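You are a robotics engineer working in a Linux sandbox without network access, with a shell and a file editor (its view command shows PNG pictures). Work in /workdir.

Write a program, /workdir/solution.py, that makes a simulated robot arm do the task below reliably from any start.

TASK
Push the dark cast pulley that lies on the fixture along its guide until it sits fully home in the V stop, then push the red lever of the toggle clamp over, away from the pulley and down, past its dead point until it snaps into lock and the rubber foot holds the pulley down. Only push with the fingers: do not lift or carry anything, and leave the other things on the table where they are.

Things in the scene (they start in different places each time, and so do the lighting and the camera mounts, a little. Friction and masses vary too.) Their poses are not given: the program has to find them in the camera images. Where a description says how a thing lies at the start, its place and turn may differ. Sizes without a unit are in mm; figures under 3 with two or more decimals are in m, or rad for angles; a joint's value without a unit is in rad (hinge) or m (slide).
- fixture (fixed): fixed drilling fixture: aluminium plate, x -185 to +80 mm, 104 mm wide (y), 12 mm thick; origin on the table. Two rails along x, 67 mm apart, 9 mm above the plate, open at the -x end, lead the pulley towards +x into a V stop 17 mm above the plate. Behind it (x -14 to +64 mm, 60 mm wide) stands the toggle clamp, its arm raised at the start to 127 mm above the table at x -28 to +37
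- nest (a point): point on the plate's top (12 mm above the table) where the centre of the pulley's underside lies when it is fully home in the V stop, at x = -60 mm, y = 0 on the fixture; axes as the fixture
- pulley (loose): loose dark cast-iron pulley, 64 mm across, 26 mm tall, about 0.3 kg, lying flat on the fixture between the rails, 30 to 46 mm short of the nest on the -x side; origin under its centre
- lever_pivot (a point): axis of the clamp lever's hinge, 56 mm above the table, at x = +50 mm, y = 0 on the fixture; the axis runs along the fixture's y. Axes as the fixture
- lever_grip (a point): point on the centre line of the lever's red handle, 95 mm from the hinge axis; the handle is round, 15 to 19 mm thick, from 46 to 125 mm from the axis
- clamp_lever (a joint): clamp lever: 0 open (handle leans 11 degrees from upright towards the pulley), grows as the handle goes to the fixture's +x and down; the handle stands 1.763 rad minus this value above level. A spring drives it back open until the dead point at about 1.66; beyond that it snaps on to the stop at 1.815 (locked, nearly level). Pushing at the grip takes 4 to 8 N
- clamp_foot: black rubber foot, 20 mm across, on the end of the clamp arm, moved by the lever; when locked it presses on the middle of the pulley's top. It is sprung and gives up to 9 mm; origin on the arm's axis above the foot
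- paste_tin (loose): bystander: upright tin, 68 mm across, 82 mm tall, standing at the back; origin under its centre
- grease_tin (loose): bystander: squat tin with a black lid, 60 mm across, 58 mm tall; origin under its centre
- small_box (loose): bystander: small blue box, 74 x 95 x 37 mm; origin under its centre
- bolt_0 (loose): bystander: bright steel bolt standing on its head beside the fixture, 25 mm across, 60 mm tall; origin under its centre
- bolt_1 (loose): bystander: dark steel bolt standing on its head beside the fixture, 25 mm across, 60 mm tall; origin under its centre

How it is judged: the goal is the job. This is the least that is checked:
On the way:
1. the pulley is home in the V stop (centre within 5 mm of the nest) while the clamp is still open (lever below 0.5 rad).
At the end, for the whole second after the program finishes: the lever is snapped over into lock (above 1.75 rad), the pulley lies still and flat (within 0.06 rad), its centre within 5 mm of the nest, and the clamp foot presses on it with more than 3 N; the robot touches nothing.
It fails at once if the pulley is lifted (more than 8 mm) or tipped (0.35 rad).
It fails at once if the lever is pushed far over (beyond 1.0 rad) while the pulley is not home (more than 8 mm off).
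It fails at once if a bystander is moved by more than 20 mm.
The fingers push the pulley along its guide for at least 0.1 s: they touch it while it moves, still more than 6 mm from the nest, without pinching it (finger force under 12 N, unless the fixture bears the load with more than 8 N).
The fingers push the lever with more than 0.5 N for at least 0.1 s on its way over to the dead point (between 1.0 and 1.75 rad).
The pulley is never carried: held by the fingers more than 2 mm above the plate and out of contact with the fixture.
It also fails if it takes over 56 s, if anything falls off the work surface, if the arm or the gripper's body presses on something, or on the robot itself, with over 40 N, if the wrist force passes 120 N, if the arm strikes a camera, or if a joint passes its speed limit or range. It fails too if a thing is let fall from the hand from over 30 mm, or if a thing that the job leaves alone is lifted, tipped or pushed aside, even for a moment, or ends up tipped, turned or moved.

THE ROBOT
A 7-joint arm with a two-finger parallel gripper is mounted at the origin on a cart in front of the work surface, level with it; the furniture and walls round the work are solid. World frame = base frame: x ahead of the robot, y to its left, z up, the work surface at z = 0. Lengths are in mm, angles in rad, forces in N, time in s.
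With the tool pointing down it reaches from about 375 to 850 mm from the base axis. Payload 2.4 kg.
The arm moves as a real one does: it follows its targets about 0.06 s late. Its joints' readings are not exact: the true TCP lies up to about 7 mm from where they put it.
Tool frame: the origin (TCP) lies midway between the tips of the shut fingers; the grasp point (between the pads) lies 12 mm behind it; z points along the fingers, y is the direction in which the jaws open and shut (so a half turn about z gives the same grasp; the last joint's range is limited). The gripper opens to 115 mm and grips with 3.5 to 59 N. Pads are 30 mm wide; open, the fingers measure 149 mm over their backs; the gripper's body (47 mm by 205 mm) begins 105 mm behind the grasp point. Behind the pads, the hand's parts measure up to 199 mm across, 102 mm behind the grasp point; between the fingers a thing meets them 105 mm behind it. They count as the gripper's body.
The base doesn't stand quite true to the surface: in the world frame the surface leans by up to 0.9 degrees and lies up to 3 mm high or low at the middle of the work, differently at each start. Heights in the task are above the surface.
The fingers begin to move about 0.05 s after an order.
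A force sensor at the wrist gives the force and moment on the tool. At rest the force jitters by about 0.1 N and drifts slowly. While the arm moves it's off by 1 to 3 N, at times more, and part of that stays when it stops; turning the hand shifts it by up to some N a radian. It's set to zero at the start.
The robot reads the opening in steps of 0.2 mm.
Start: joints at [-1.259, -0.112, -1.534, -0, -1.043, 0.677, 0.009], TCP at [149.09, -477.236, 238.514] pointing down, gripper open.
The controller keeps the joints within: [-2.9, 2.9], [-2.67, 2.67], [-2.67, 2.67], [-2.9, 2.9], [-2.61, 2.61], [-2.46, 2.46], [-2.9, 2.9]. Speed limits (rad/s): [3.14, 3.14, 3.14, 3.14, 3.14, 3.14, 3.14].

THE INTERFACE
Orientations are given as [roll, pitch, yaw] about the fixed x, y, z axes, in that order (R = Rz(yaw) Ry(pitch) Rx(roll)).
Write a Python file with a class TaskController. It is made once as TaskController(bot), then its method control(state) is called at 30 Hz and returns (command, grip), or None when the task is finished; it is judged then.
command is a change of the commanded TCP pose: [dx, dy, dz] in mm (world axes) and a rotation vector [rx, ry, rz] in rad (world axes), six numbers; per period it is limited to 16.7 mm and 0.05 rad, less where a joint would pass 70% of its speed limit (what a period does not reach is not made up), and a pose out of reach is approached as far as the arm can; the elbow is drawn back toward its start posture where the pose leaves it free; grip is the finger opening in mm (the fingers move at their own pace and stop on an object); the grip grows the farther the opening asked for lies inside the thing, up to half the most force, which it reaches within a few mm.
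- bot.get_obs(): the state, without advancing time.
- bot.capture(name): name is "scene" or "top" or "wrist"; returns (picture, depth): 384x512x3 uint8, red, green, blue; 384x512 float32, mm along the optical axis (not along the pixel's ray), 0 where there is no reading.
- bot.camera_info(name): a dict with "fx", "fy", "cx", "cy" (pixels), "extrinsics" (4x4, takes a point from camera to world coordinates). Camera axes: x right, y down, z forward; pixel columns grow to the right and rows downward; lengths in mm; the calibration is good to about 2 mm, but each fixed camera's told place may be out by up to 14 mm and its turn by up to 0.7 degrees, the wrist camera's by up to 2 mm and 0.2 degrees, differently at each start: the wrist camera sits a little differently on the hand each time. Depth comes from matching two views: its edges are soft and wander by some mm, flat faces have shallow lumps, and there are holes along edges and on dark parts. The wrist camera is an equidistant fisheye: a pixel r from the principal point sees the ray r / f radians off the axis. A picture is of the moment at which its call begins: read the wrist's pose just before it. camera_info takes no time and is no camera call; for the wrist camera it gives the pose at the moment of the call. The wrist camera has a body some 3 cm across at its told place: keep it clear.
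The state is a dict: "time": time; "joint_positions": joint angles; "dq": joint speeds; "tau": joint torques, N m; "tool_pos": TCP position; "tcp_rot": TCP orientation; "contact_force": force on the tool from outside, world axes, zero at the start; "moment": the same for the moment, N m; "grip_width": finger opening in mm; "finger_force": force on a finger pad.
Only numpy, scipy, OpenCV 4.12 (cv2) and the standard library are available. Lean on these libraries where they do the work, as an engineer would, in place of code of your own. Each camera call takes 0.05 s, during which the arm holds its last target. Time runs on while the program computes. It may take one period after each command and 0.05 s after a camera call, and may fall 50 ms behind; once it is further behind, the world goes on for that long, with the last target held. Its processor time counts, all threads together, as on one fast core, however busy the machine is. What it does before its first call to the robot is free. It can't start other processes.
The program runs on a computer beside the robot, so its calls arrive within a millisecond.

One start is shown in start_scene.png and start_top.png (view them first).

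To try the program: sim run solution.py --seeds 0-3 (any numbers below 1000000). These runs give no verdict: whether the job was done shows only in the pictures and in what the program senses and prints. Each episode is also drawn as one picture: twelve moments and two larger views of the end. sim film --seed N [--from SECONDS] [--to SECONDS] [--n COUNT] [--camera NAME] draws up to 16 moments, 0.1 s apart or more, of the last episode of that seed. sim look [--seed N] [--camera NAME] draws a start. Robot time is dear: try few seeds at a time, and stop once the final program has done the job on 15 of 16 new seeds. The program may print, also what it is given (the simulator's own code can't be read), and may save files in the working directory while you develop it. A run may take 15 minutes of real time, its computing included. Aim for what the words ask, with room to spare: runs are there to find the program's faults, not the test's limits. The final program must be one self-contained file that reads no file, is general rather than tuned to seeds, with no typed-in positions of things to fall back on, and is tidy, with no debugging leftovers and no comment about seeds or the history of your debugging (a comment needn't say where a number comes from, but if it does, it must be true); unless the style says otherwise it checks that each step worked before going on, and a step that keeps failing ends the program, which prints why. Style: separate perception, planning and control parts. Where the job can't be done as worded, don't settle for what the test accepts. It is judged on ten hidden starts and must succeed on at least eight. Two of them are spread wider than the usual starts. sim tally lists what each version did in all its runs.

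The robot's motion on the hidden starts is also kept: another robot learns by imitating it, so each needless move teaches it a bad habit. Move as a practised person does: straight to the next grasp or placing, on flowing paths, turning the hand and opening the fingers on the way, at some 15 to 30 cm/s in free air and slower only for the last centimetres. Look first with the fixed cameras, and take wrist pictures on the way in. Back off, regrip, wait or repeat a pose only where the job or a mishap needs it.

View /workdir/start_scene.png

View /workdir/start_top.png

```bash
cd /workdir; ls -la; sim --help; sim run --help; sim look --help; nproc; python3 -c "import matplotlib; print(1)"
```

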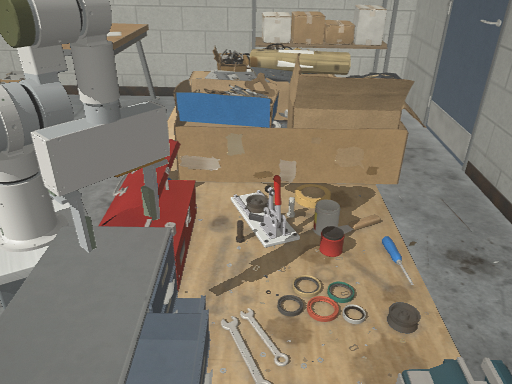

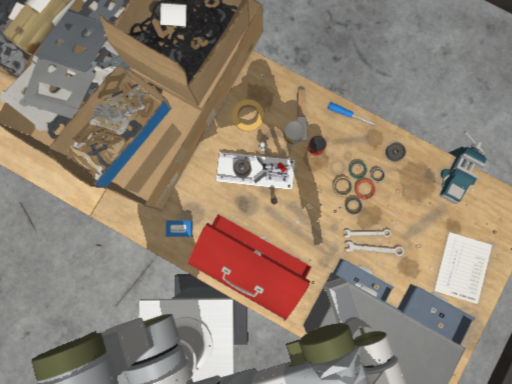

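```text
total 572
drwxr-xr-x  3 agent agent   4096 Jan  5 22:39 .
drwxr-xr-x 23 root  root    4096 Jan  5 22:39 ..
drwxr-xr-x  2 agent agent   4096 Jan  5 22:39 pics
-rw-r--r--  1 agent agent 291250 Jan  1  1970 start_scene.png
-rw-r--r--  1 agent agent 275933 Jan  1  1970 start_top.png
usage: sim [-h] {run,look,film,tally} ...

positional arguments:
  {run,look,film,tally}

options:
  -h, --help            show this help message and exit
usage: sim run [-h] [--seeds SEEDS] [--film] program

positional arguments:
  program

options:
  -h, --help     show this help message and exit
  --seeds SEEDS
  --film
usage: sim look [-h] [--seed SEED] [--camera CAMERA]

options:
  -h, --help       show this help message and exit
  --seed SEED
  --camera CAMERA
4
Traceback (most recent call last):
  File "<string>", line 1, in <module>
    import matplotlib; print(1)
    ^^^^^^^^^^^^^^^^^
ModuleNotFoundError: No module named 'matplotlib'
```

```bash
cd /workdir; mkdir -p data; cat > grab.py <<'E'
import numpy as np, pickle, time, os
class TaskController:
    def __init__(s, bot):
        s.bot=bot
    def control(s, st):
        d={'st':st}
        for n in ('scene','top','wrist'):
            i=s.bot.camera_info(n); d[n]=(i,)+tuple(s.bot.capture(n))
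        tag='%08d'%(int(abs(d['top'][0]['extrinsics'][0][3])*1e5)%10**8)
        pickle.dump(d,open('data/g_%s.pkl'%tag,'wb'))
        print(tag, st)
        return None
E
time sim run grab.py --seeds 0-7; ls data pics
```

```text
seed 0: ran (1.45 s)
  peaks (forces smoothed over 0.04 s; joint_speed as a share of its limit): {'wrist_N': 0.19, 'joint_speed': 0.0}
  printed:
    37964407 {'time': 0.0, 'joint_positions': array([-1.25919320e+00, -1.07143901e-01, -1.53368058e+00,  1.42034760e-03,
           -1.04510712e+00,  6.77089266e-01,  8.84505879e-03]), 'dq': array([-0.00396539, -0.00011052,  0.00049335, -0.00267847, -0.00053246,
            0.00240374,  0.00043828]), 'tau': array([-1.60055410e-01, -3.00324831e+01,  4.84764571e+01, -1.71149706e+00,
            2.46007457e+00, -8.47126590e-02, -4.94963912e-03]), 'tool_pos': array([ 149.27927416, -475.58580769,  235.89265732]), 'tcp_rot': array([ 3.14025024, -0.00715242,  1.87376841]), 'contact_force': array([0., 0., 0.]), 'moment': array([-0.00181094, -0.00117138, -0.00272394]), 'finger_force': 0.0, 'grip_width': 115.32000000000001}
seed 1: ran (1.45 s)
  peaks (forces smoothed over 0.04 s; joint_speed as a share of its limit): {'wrist_N': 0.09, 'joint_speed': 0.0}
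  printed:
    38663730 {'time': 0.0, 'joint_positions': array([-1.25932335e+00, -1.07358174e-01, -1.53436013e+00,  1.33279941e-03,
           -1.04554795e+00,  6.77047635e-01,  8.72303183e-03]), 'dq': array([-1.09758244e-03, -1.31243575e-05,  4.83831779e-03,  6.39498619e-04,
           -1.46366228e-03,  2.20607252e-03,  4.33193107e-05]), 'tau': array([ 3.84374041e-01, -2.90406488e+01,  4.84125761e+01, -1.60696114e+00,
            8.43116182e-01, -1.43503882e-02,  2.99131759e-02]), 'tool_pos': array([ 149.03846191, -475.18686679,  235.60319363]), 'tcp_rot': array([ 3.14034344, -0.00801595,  1.87374755]), 'contact_force': array([0., 0., 0.]), 'moment': array([ 0.00268801, -0.00615005,  0.00181956]), 'finger_force': 0.0, 'grip_width': 115.32000000000001}
seed 2: ran (1.45 s)
  peaks (forces smoothed over 0.04 s; joint_speed as a share of its limit): {'wrist_N': 1.09, 'joint_speed': 0.01}
  printed:
    35863208 {'time': 0.0, 'joint_positions': array([-1.25906046e+00, -1.06749624e-01, -1.54431576e+00,  2.38651661e-04,
           -1.04546396e+00,  6.76898351e-01,  8.80018261e-03]), 'dq': array([-0.00206101,  0.02028151, -0.02664807,  0.00257453, -0.01006402,
            0.00440052,  0.00016044]), 'tau': array([-2.78967109e-01, -3.30946294e+01,  3.90562714e+01, -4.03153539e+00,
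            2.82956940e+00,  3.27935233e-02, -7.46218409e-04]), 'tool_pos': array([ 147.41752168, -471.44534306,  230.04253898]), 'tcp_rot': array([ 3.14151746, -0.01833716,  1.87376657]), 'contact_force': array([0., 0., 0.]), 'moment': array([ 0.00067697,  0.00353178, -0.00192354]), 'finger_force': 0.0, 'grip_width': 115.32000000000001}
seed 3: ran (1.45 s)
  peaks (forces smoothed over 0.04 s; joint_speed as a share of its limit): {'wrist_N': 1.23, 'joint_speed': 0.01}
  printed:
    35538965 {'time': 0.0, 'joint_positions': array([-1.25908739e+00, -1.06706157e-01, -1.54423756e+00,  1.43011472e-03,
           -1.04543472e+00,  6.76780591e-01,  8.80682489e-03]), 'dq': array([-2.97602209e-03,  2.02731008e-02, -2.66623789e-02,  2.36267913e-03,
           -9.03394088e-03,  4.59717383e-03, -9.80355624e-05]), 'tau': array([-4.97793282e-01, -3.37478950e+01,  3.90676742e+01, -1.81303802e+00,
            2.75810042e+00,  8.48362241e-02,  6.40106019e-03]), 'tool_pos': array([ 147.97730383, -471.35771037,  230.04441003]), 'tcp_rot': array([ 3.14033493, -0.01816569,  1.87391275]), 'contact_force': array([0., 0., 0.]), 'moment': array([-0.00178899, -0.00248702, -0.00380308]), 'finger_force': 0.0, 'grip_width': 115.32000000000001}
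seed 4: ran (1.45 s)
  peaks (forces smoothed over 0.04 s; joint_speed as a share of its limit): {'wrist_N': 4.33, 'joint_speed': 0.0}
  printed:
    38533398 {'time': 0.0, 'joint_positions': array([-1.25918829e+00, -1.08591183e-01, -1.53468695e+00,  5.30366570e-04,
           -1.04283807e+00,  6.75759309e-01,  7.66652104e-03]), 'dq': array([-0.00024833,  0.00029432,  0.00049405,  0.00025588, -0.00156563,
           -0.00145258, -0.0009469 ]), 'tau': array([ 3.17577121e-01, -2.89802210e+01,  3.95862952e+01, -1.63906610e+00,
           -1.43117172e+00, -2.70171553e-02,  3.69613942e-02]), 'tool_pos': array([ 149.26630187, -476.9334165 ,  236.27401026]), 'tcp_rot': array([ 3.14109161e+00, -3.10439796e-03,  1.87481591e+00]), 'contact_force': array([0., 0., 0.]), 'moment': array([ 0.00706391, -0.0050736 ,  0.00758584]), 'finger_force': 7.331304912434007, 'grip_width': 115.32000000000001}
seed 5: ran (1.45 s)
  peaks (forces smoothed over 0.04 s; joint_speed as a share of its limit): {'wrist_N': 0.1, 'joint_speed': 0.0}
  printed:
    35031866 {'time': 0.0, 'joint_positions': array([-1.25913961e+00, -1.06565850e-01, -1.53373942e+00,  1.42457840e-03,
           -1.04566877e+00,  6.76988290e-01,  8.78473546e-03]), 'dq': array([-2.43936006e-03, -6.30407725e-05,  1.65911823e-03, -1.56267434e-03,
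            1.41359348e-03, -1.97279962e-03, -6.56328051e-04]), 'tau': array([-2.43237992e-01, -3.28920292e+01,  4.84755236e+01, -1.72798541e+00,
            2.87940874e+00, -1.40000923e-02,  7.90018464e-03]), 'tool_pos': array([ 149.21376579, -475.28866952,  235.52788081]), 'tcp_rot': array([ 3.14025512, -0.0082499 ,  1.87388353]), 'contact_force': array([0., 0., 0.]), 'moment': array([-0.00059698,  0.00159793,  0.0025615 ]), 'finger_force': 0.0, 'grip_width': 115.32000000000001}
seed 6: ran (1.45 s)
  peaks (forces smoothed over 0.04 s; joint_speed as a share of its limit): {'wrist_N': 3.39, 'joint_speed': 0.01}
  printed:
    36956858 {'time': 0.0, 'joint_positions': array([-1.25916595e+00, -1.07650257e-01, -1.53534674e+00,  1.43332533e-03,
           -1.04245727e+00,  6.76143462e-01,  7.93680738e-03]), 'dq': array([-6.11408624e-06,  8.84278200e-04,  1.70367181e-03,  8.78147249e-04,
           -9.68133519e-04, -9.62349449e-05,  2.98607969e-04]), 'tau': array([ 2.68869453e-01, -2.88853107e+01,  4.63409360e+01, -1.63051045e+00,
            1.09715185e+00, -2.97778106e-02,  3.51605939e-02]), 'tool_pos': array([ 149.59522136, -476.50187979,  235.46837466]), 'tcp_rot': array([ 3.14021135, -0.00471552,  1.8747009 ]), 'contact_force': array([0., 0., 0.]), 'moment': array([0.00310772, 0.00113093, 0.00144138]), 'finger_force': 1.4595947323347325, 'grip_width': 115.32000000000001}
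seed 7: ran (1.45 s)
  peaks (forces smoothed over 0.04 s; joint_speed as a share of its limit): {'wrist_N': 1.2, 'joint_speed': 0.01}
  printed:
    35858452 {'time': 0.0, 'joint_positions': array([-1.25904649e+00, -1.06793251e-01, -1.54425615e+00, -3.65726323e-05,
           -1.04551034e+00,  6.76863409e-01,  8.79659552e-03]), 'dq': array([-0.00399388,  0.01936512, -0.02458524,  0.0004569 , -0.01036143,
            0.00414741, -0.00011868]), 'tau': array([-4.27343206e-01, -3.31911802e+01,  3.90815371e+01, -3.99954619e+00,
            2.82340694e+00,  2.53588818e-02,  5.72480686e-03]), 'tool_pos': array([ 147.30395301, -471.50193569,  230.09644291]), 'tcp_rot': array([-3.1413959 , -0.01824298,  1.87374258]), 'contact_force': array([0., 0., 0.]), 'moment': array([-0.00379352,  0.00254046,  0.00688227]), 'finger_force': 0.0, 'grip_width': 115.32000000000001}
8 run
data:
g_35031866.pkl
g_35538965.pkl
g_35858452.pkl
g_35863208.pkl
g_36956858.pkl
g_37964407.pkl
g_38533398.pkl
g_38663730.pkl

pics:

real	0m13.743s
user	0m0.028s
sys	0m0.004s
```

```bash
cd /workdir; i=0; for t in 37964407 38663730 35863208 35538965 38533398 35031866 36956858 35858452; do mv data/g_$t.pkl data/s$i.pkl; i=$((i+1)); done
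cat > v.py <<'E'
import pickle,numpy as np,cv2
np.set_printoptions(precision=3,suppress=True)
D=[pickle.load(open(f'data/s{i}.pkl','rb')) for i in range(8)]
for n in ('scene','top','wrist'):
    print(n,D[0][n][0],D[1][n][0])
    im=np.vstack([np.hstack([D[r*4+c][n][1] for c in range(4)]) for r in range(2)])
    cv2.imwrite(f'pics/all_{n}.png',im[...,::-1])
E
python3 v.py
```

View /workdir/pics/all_top.png

View /workdir/pics/all_scene.png

View /workdir/pics/all_wrist.png

```text
scene {'fx': 435.71477784435893, 'fy': 435.71477784435893, 'cx': 255.29421983877597, 'cy': 192.53628528816333, 'extrinsics': array([[    0.858,    -0.271,     0.437,    17.315],
       [   -0.513,    -0.387,     0.767, -1157.906],
       [   -0.039,    -0.881,    -0.471,   662.745],
       [    0.   ,     0.   ,     0.   ,     1.   ]])} {'fx': 435.71477784435893, 'fy': 435.71477784435893, 'cx': 255.29421983877597, 'cy': 192.53628528816333, 'extrinsics': array([[    0.861,    -0.256,     0.44 ,    45.042],
       [   -0.509,    -0.409,     0.757, -1131.074],
       [   -0.014,    -0.876,    -0.482,   669.149],
       [    0.   ,     0.   ,     0.   ,     1.   ]])}
top {'fx': 414.16896869692636, 'fy': 414.16896869692636, 'cx': 257.0465670810376, 'cy': 185.3726484012918, 'extrinsics': array([[  -0.003,   -0.992,    0.129,  379.644],
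       [  -1.   ,    0.004,    0.007, -251.768],
       [  -0.007,   -0.129,   -0.992, 1420.29 ],
       [   0.   ,    0.   ,    0.   ,    1.   ]])} {'fx': 414.16896869692636, 'fy': 414.16896869692636, 'cx': 257.0465670810376, 'cy': 185.3726484012918, 'extrinsics': array([[  -0.019,   -0.996,    0.093,  386.637],
       [  -1.   ,    0.019,   -0.002, -246.425],
       [   0.   ,   -0.093,   -0.996, 1408.451],
       [   0.   ,    0.   ,    0.   ,    1.   ]])}
wrist {'fx': 297.3186396354542, 'fy': 297.3186396354542, 'cx': 251.77044402003364, 'cy': 189.63592292828199, 'extrinsics': array([[  -0.954,   -0.289,   -0.075,  188.719],
       [  -0.299,    0.923,    0.244, -545.623],
       [  -0.001,    0.255,   -0.967,  427.53 ],
       [   0.   ,    0.   ,    0.   ,    1.   ]])} {'fx': 297.3186396354542, 'fy': 297.3186396354542, 'cx': 251.77044402003364, 'cy': 189.63592292828199, 'extrinsics': array([[  -0.954,   -0.289,   -0.076,  188.528],
       [  -0.298,    0.923,    0.244, -545.479],
       [  -0.001,    0.255,   -0.967,  427.376],
       [   0.   ,    0.   ,    0.   ,    1.   ]])}
```

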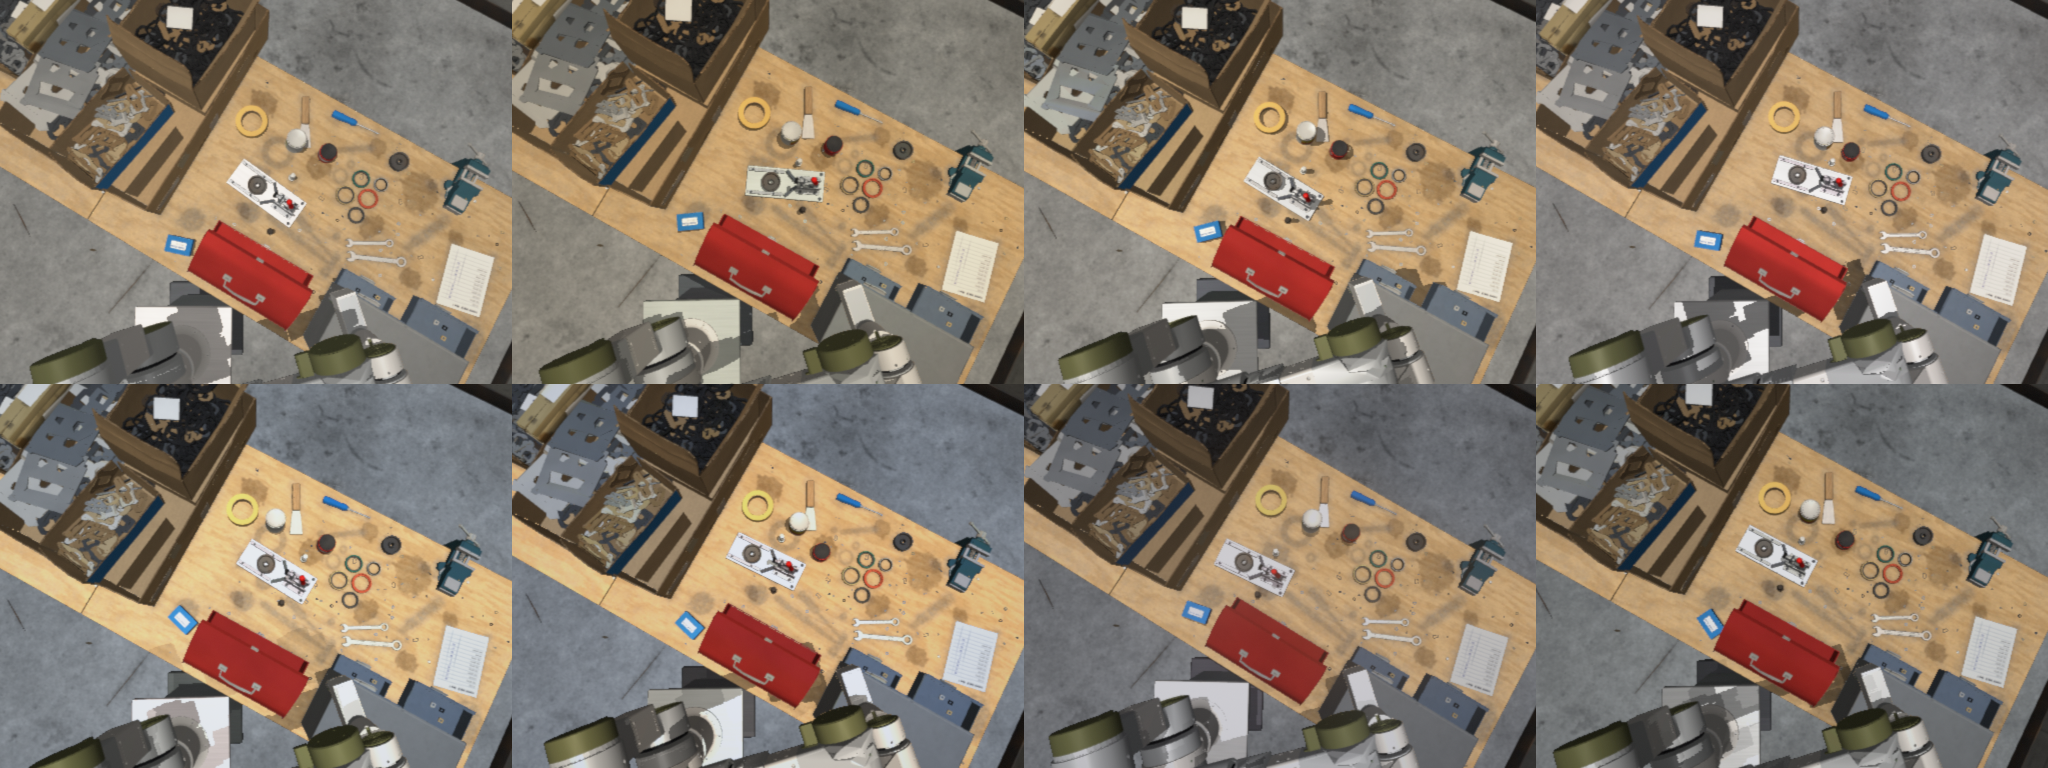

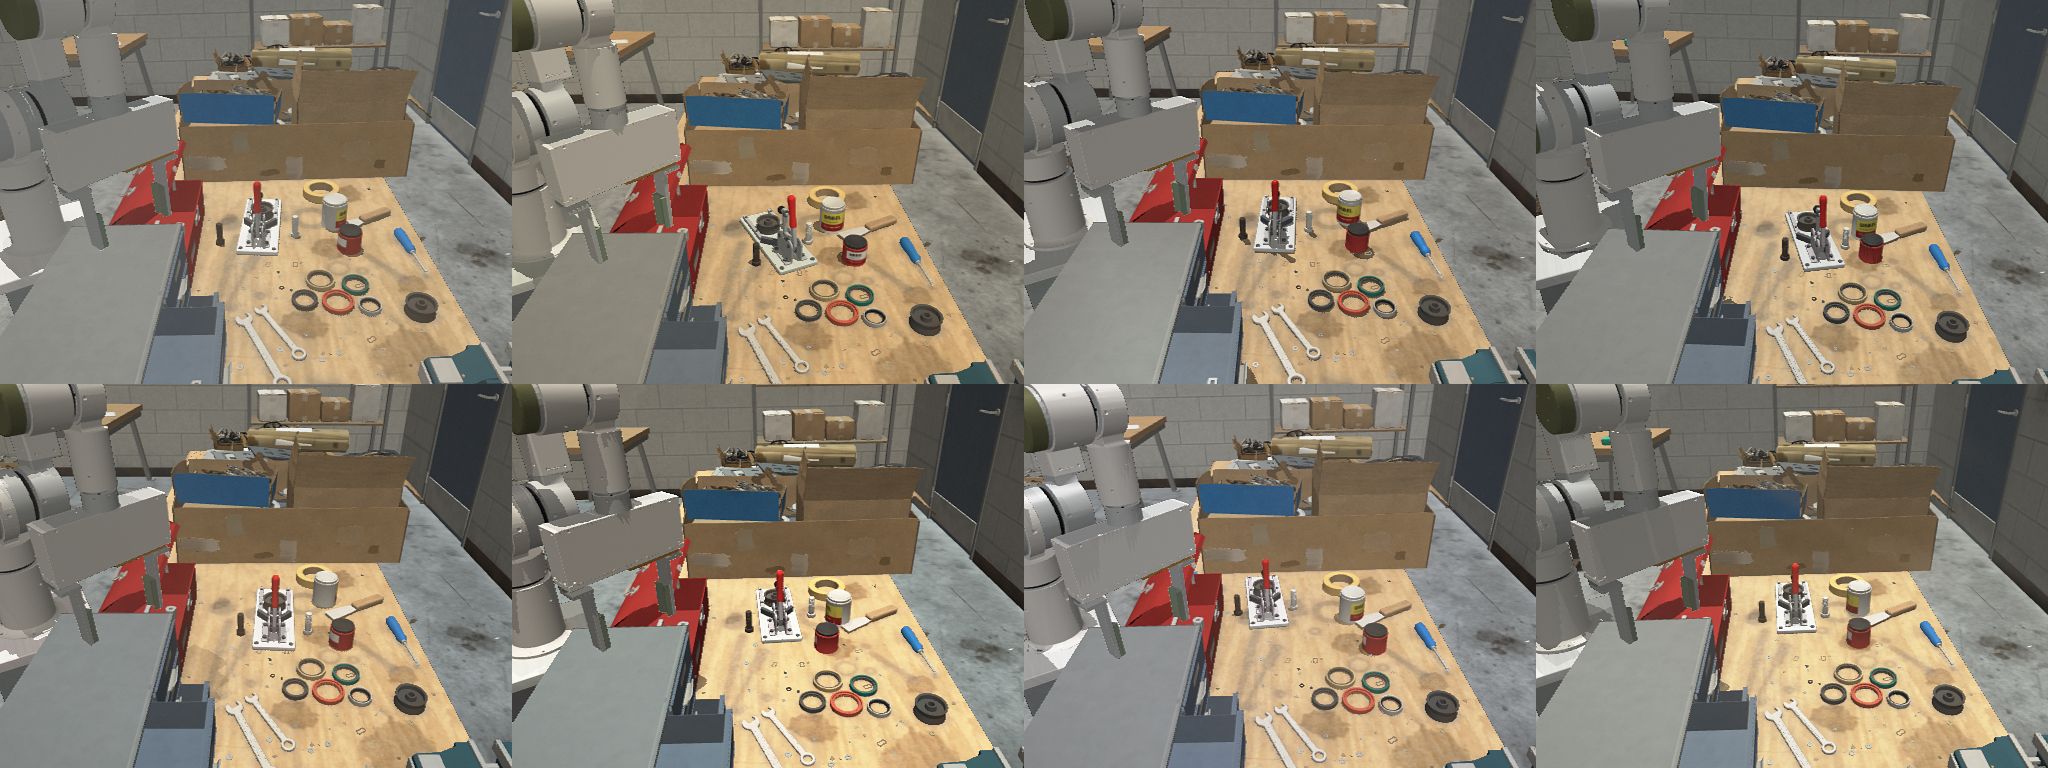

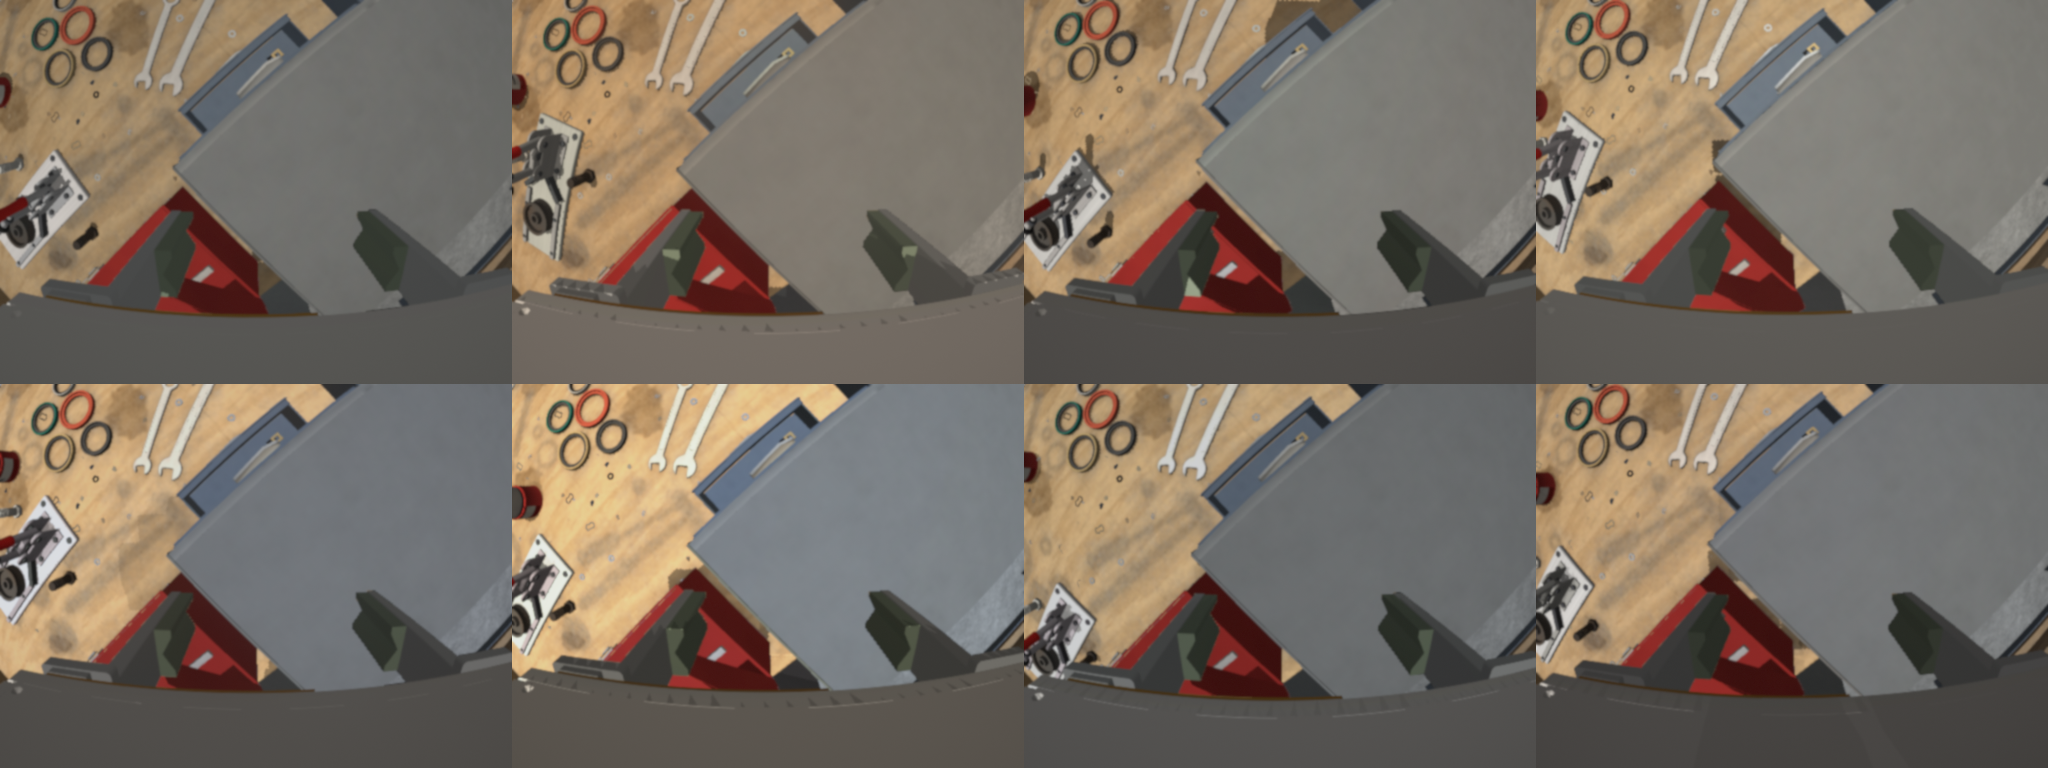

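```bash
cd /workdir; cat > u.py <<'E'
import pickle,numpy as np,cv2
from scipy.spatial.transform import Rotation as Rot
np.set_printoptions(precision=3,suppress=True,linewidth=150)
def cloud(info,depth,fish=False):
    v,u=np.mgrid[:384,:512]
    x=(u-info['cx'])/info['fx'];y=(v-info['cy'])/info['fy']
    if fish:
        r=np.hypot(x,y)+1e-9;k=np.tan(r)/r;x=x*k;y=y*k
    P=np.stack([x*depth,y*depth,depth],-1);T=np.array(info['extrinsics'])
    return P@T[:3,:3].T+T[:3,3]
def col(z,lo,hi,ok):
    c=cv2.applyColorMap(np.clip((z-lo)/(hi-lo)*255,0,255).astype(np.uint8),cv2.COLORMAP_TURBO);c[~ok]=0;return c
E
cat > v.py <<'E'
from u import *
d=pickle.load(open('data/s1.pkl','rb'))
i,im,de=d['top'];P=cloud(i,de)
a=cv2.resize(col(P[...,2],-20,400,de>0),None,fx=2,fy=2,interpolation=0)
s=np.s_[130:226,215:343]
b=cv2.resize(col(P[...,2],-20,100,de>0)[s],None,fx=8,fy=8,interpolation=0)
c=cv2.resize(im[s][...,::-1],None,fx=8,fy=8,interpolation=0)
for p in [(272,183),(250,270),(350,320),(450,360),(190,150),(230,60),(280,132),(400,200)]:print(p,P[p[1],p[0]])
i,im,de=d['scene'];P=cloud(i,de);s=np.s_[185:281,210:338]
e=cv2.resize(col(P[...,2],-20,200,de>0)[s],None,fx=8,fy=8,interpolation=0)
cv2.imwrite('pics/a.png',np.vstack([np.hstack([a,e]),np.hstack([b,c])]))
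st=d['st'];R=Rot.from_euler('xyz',st['tcp_rot']).as_matrix();T=d['wrist'][0]['extrinsics']
print(R);print(R.T@T[:3,:3],R.T@(T[:3,3]-st['tool_pos']))
i,im,de=d['wrist'];P=cloud(i,de,1)
cv2.imwrite('pics/b.png',np.hstack([col(P[...,2],-20,400,de>0),col(P[...,2],-10,40,de>0)]))
E
python3 v.py
```

View /workdir/pics/a.png

View /workdir/pics/b.png

```text
(272, 183) [ 524.013 -300.346   10.72 ]
(250, 270) [ 257.545 -224.575  220.956]
(350, 320) [ 166.357 -453.033  447.166]
(450, 360) [   4.317 -770.26   230.392]
(190, 150) [645.377 -20.316  -4.634]
(230, 60) [ 916.897 -169.422  110.715]
(280, 132) [ 685.427 -327.927   72.615]
(400, 200) [ 459.294 -739.294  -11.812]
[[-0.298  0.954 -0.001]
 [ 0.954  0.298  0.008]
 [ 0.008  0.001 -1.   ]]
[[-0.     0.969  0.248]
 [-1.     0.    -0.001]
 [-0.001 -0.248  0.969]] [ -77.333   16.961 -192.377]
```

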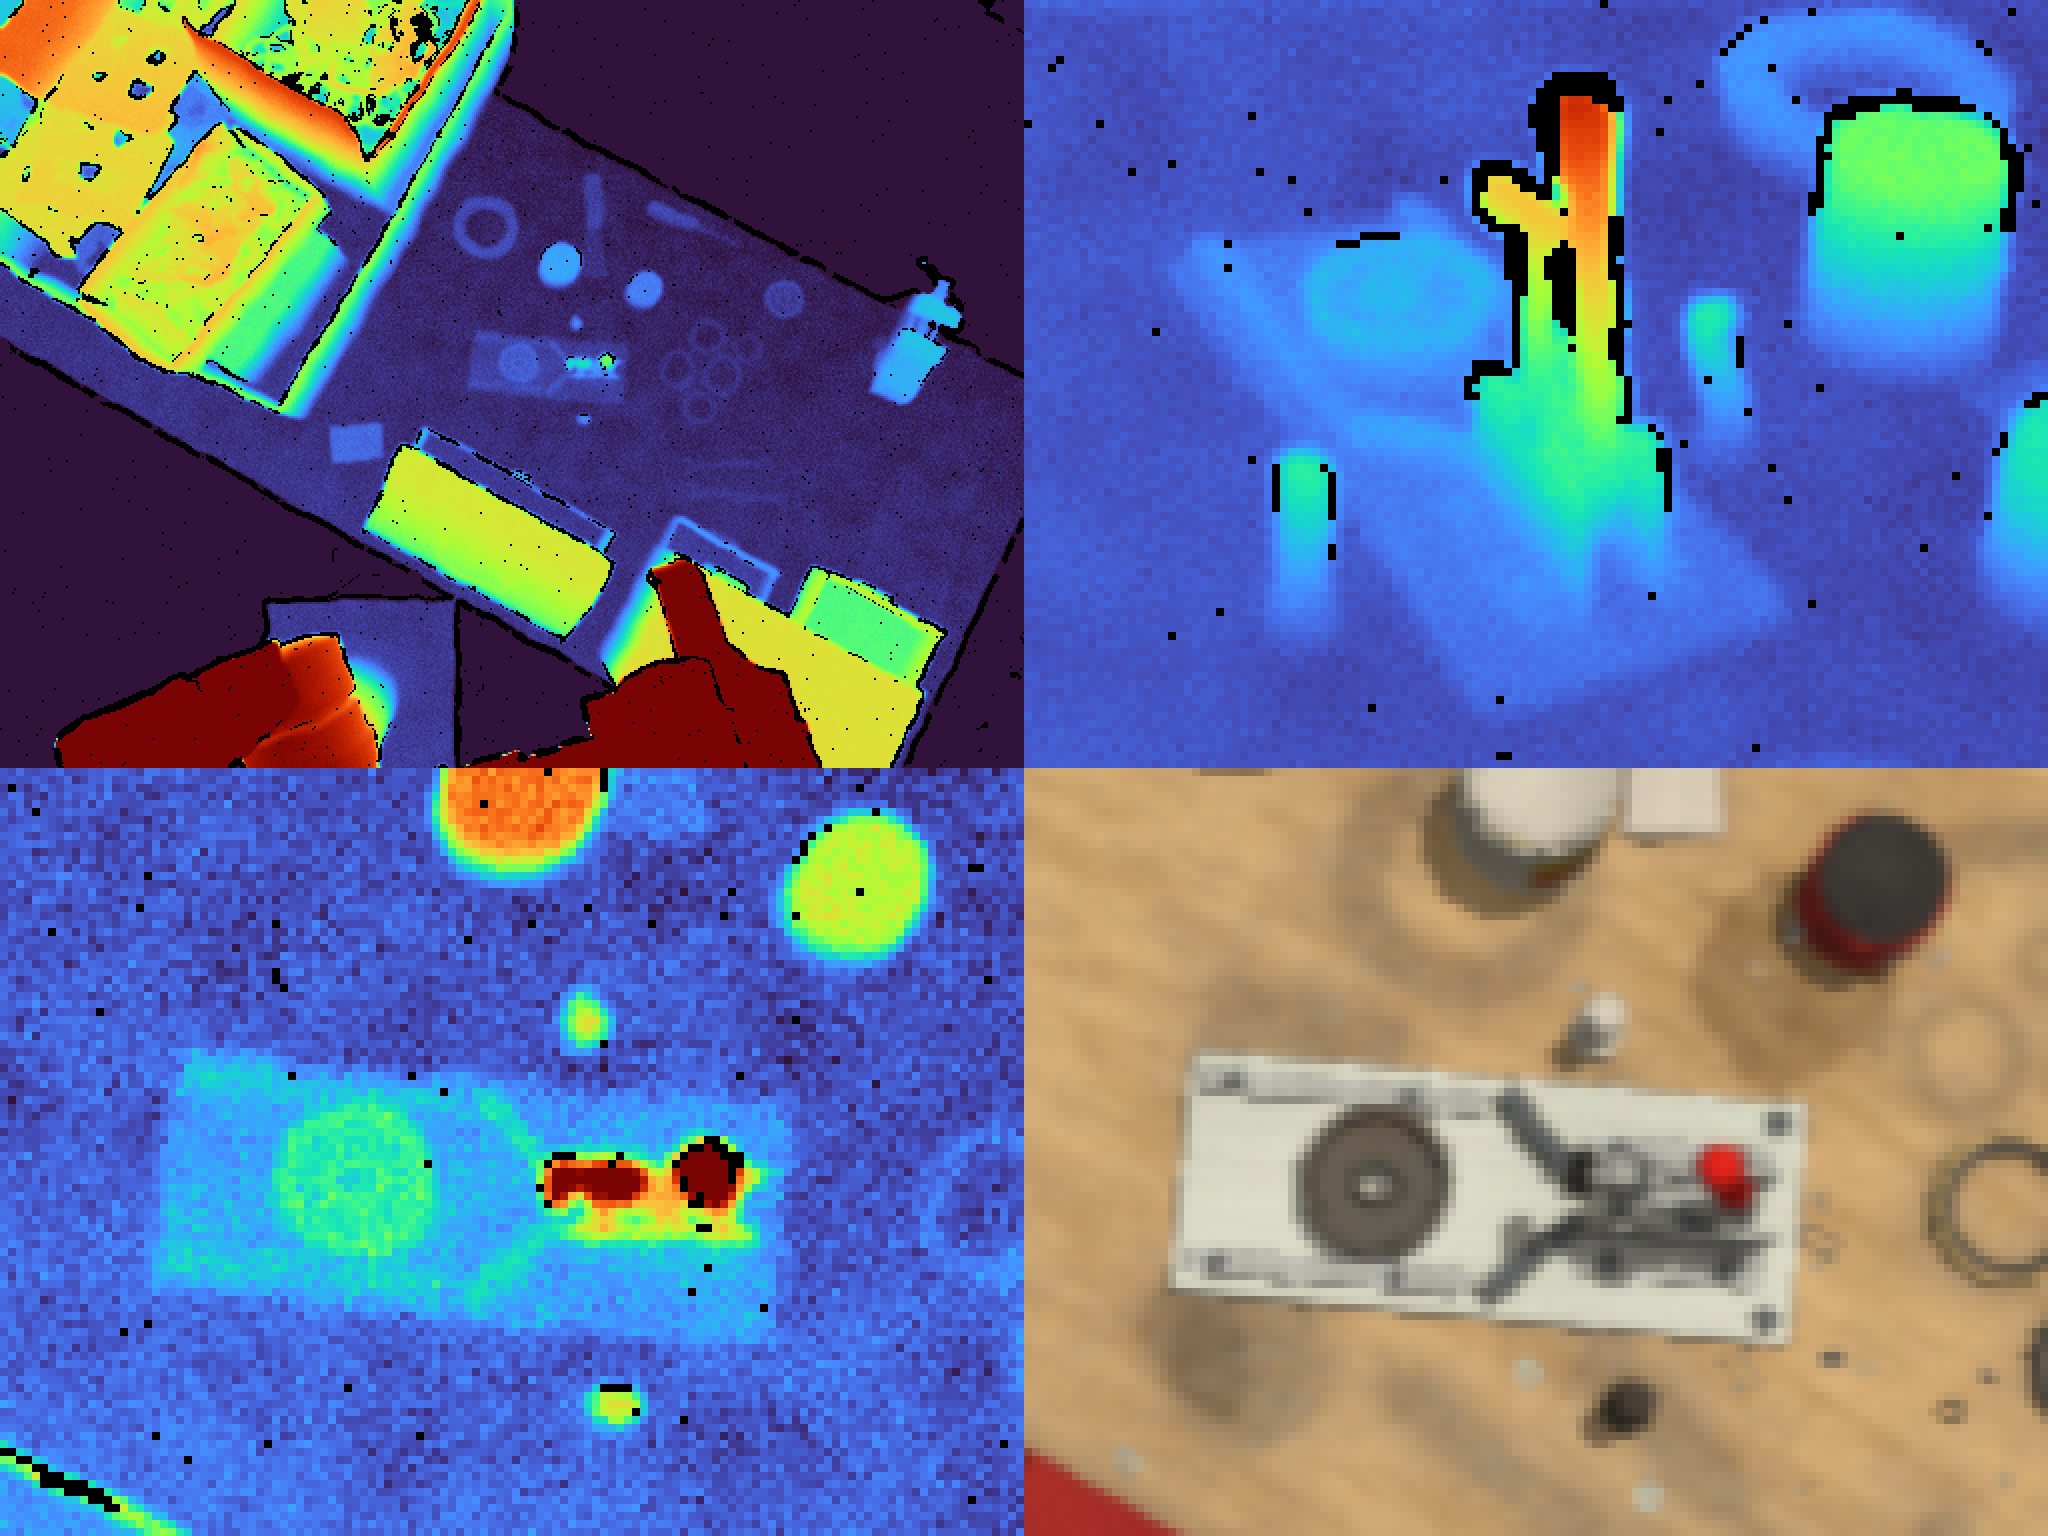

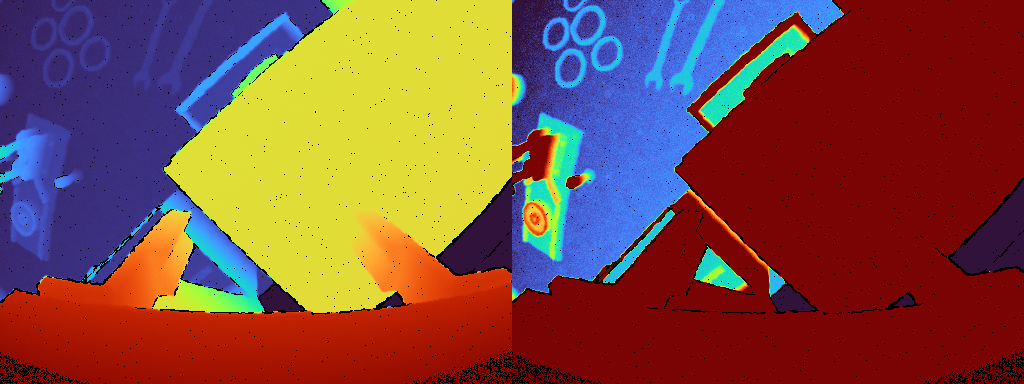

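```bash
cd /workdir; cat > perc0.py <<'E'
import numpy as np, cv2
from scipy.spatial.transform import Rotation
from u import cloud
def fit_plane(p):
    A=np.c_[p[:,:2],np.ones(len(p))];c=np.array([0,0,np.median(p[:,2])])
    for band in (15,8,5,4,3):
        k=np.abs(A@c-p[:,2])<band;c=np.linalg.lstsq(A[k],p[k,2],rcond=None)[0]
    return c
def coarse(info,im,de):
    P=cloud(info,de);ok=de>0
    c=fit_plane(P[ok&(abs(P[...,2])<35)][::7])
    h=P[...,2]-P[...,:2]@c[:2]-c[2]
    f=im.astype(float)
    red=(f[...,0]>1.8*f[...,1])&(f[...,0]>1.8*f[...,2])&(f[...,0]>50)&ok&(h>100)&(h<200)
    n,l,s,_=cv2.connectedComponentsWithStats(red.astype(np.uint8))
    out=[]
    for k in range(1,n):
        p=P[l==k][:,:2]
        if np.ptp(p,axis=0).max()>50 or len(p)<3: continue
        a=np.median(p,0);m=ok&(np.linalg.norm(P[...,:2]-a,axis=-1)<240);q=P[m][:,:2]-a;up=(h[m]>6)&(h[m]<45);lo=abs(h[m])<6
        best=(-9,)
        for yaw in np.radians(np.arange(-180,180,2)):
            x=q@[np.cos(yaw),np.sin(yaw)]+27;y=abs(q@[-np.sin(yaw),np.cos(yaw)])
            i=(x>-185)&(x<80)&(y<52);o=(x>-205)&(x<100)&(y<72)&~i
            best=max(best,(up[i].mean()+lo[o].mean()-1,yaw))
        out.append((*best,*(a-27*np.array([np.cos(best[1]),np.sin(best[1])])),len(p)))
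    return sorted(out)[::-1],c,P,h
E
cat > v.py <<'E'
from u import *;from perc0 import *
ims=[]
for s in range(8):
    d=pickle.load(open(f'data/s{s}.pkl','rb'))
    o,c,P,h=coarse(*d['top']);print(s,np.array(o[0]),[round(x[0],2) for x in o[1:]],c)
    st=d['st'];R=Rot.from_euler('xyz',st['tcp_rot']).as_matrix();T=d['wrist'][0]['extrinsics']
    print('   cam',R.T@(T[:3,3]-st['tool_pos']))
    _,yaw,x,y,_=o[0];q=(P[...,:2]-[x,y])@np.array([[np.cos(yaw),-np.sin(yaw)],[np.sin(yaw),np.cos(yaw)]])
    m=(d['top'][2]>0)&(h>110)&(q[...,0]>-200)&(q[...,0]<200)&(abs(q[...,1])>40);print('   nearest tall',abs(q[m][:,1]).min(), np.sort(h[225:320,190:310][d['top'][2][225:320,190:310]>0])[-5:])
E
python3 v.py
```

```text
0 [   0.702   -2.199  502.653 -320.527   38.   ] [np.float64(0.01), np.float64(-0.16), np.float64(-0.31), np.float64(-0.34), np.float64(-0.38), np.float64(-0.54)] [-0.004  0.009 15.98 ]
   cam [ -77.242   17.005 -192.172]
   nearest tall 172.04198735970655 [230.497 230.672 230.813 231.047 232.618]
1 [   0.756   -1.676  518.099 -361.207   30.   ] [np.float64(-0.01), np.float64(-0.05), np.float64(-0.1), np.float64(-0.27), np.float64(-0.31), np.float64(-0.34), np.float64(-0.36), np.float64(-0.47), np.float64(-0.57), np.float64(-0.58)] [-0.016  0.008  3.944]
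   cam [ -77.333   16.961 -192.377]
   nearest tall 179.7719177280202 [231.934 231.946 232.286 232.364 232.58 ]
2 [   0.717   -2.164  506.608 -308.103   28.   ] [np.float64(0.0), np.float64(-0.36), np.float64(-0.6)] [0.005 0.014 6.569]
   cam [ -77.15    16.9   -191.641]
   nearest tall 173.82789619286504 [232.142 232.309 232.428 233.281 234.293]
3 [   0.663   -1.92   534.4   -380.965   29.   ] [np.float64(-0.03), np.float64(-0.08), np.float64(-0.25), np.float64(-0.28), np.float64(-0.34), np.float64(-0.35), np.float64(-0.55), np.float64(-0.58), np.float64(-0.63)] [ 0.011 -0.004 -4.272]
   cam [ -77.095   17.    -191.46 ]
   nearest tall 218.7520805495103 [232.429 232.472 232.544 233.72  233.751]
4 [   0.736   -2.164  520.587 -375.613   25.   ] [np.float64(-0.01), np.float64(-0.01), np.float64(-0.03), np.float64(-0.08), np.float64(-0.23), np.float64(-0.34), np.float64(-0.38), np.float64(-0.5), np.float64(-0.56)] [-0.014 -0.001 -1.273]
   cam [ -77.261   16.925 -192.17 ]
   nearest tall 212.30796000843887 [232.185 232.283 232.51  232.536 233.922]
5 [   0.667   -2.059  550.784 -301.64    34.   ] [np.float64(0.0), np.float64(-0.04), np.float64(-0.07), np.float64(-0.16), np.float64(-0.28), np.float64(-0.3), np.float64(-0.39), np.float64(-0.41), np.float64(-0.52), np.float64(-0.57)] [-0.003  0.013 -3.348]
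   cam [ -77.25    16.968 -192.179]
   nearest tall 221.6503178747546 [231.76  231.769 232.041 232.414 234.147]
6 [   0.722   -1.99   516.44  -224.901   31.   ] [np.float64(-0.04), np.float64(-0.12), np.float64(-0.14), np.float64(-0.19), np.float64(-0.27), np.float64(-0.36), np.float64(-0.38), np.float64(-0.4)] [-0.009 -0.004 13.973]
   cam [ -77.266   16.921 -192.181]
   nearest tall 152.9152320738675 [231.846 232.141 232.154 232.609 232.823]
7 [   0.652   -2.094  550.373 -276.551   39.   ] [np.float64(-0.07), np.float64(-0.2), np.float64(-0.31), np.float64(-0.33), np.float64(-0.34), np.float64(-0.51), np.float64(-0.58), np.float64(-0.58)] [0.016 0.013 0.18 ]
   cam [ -77.105   16.957 -191.478]
   nearest tall 209.93858568779763 [231.335 232.071 232.074 232.408 232.725]
```

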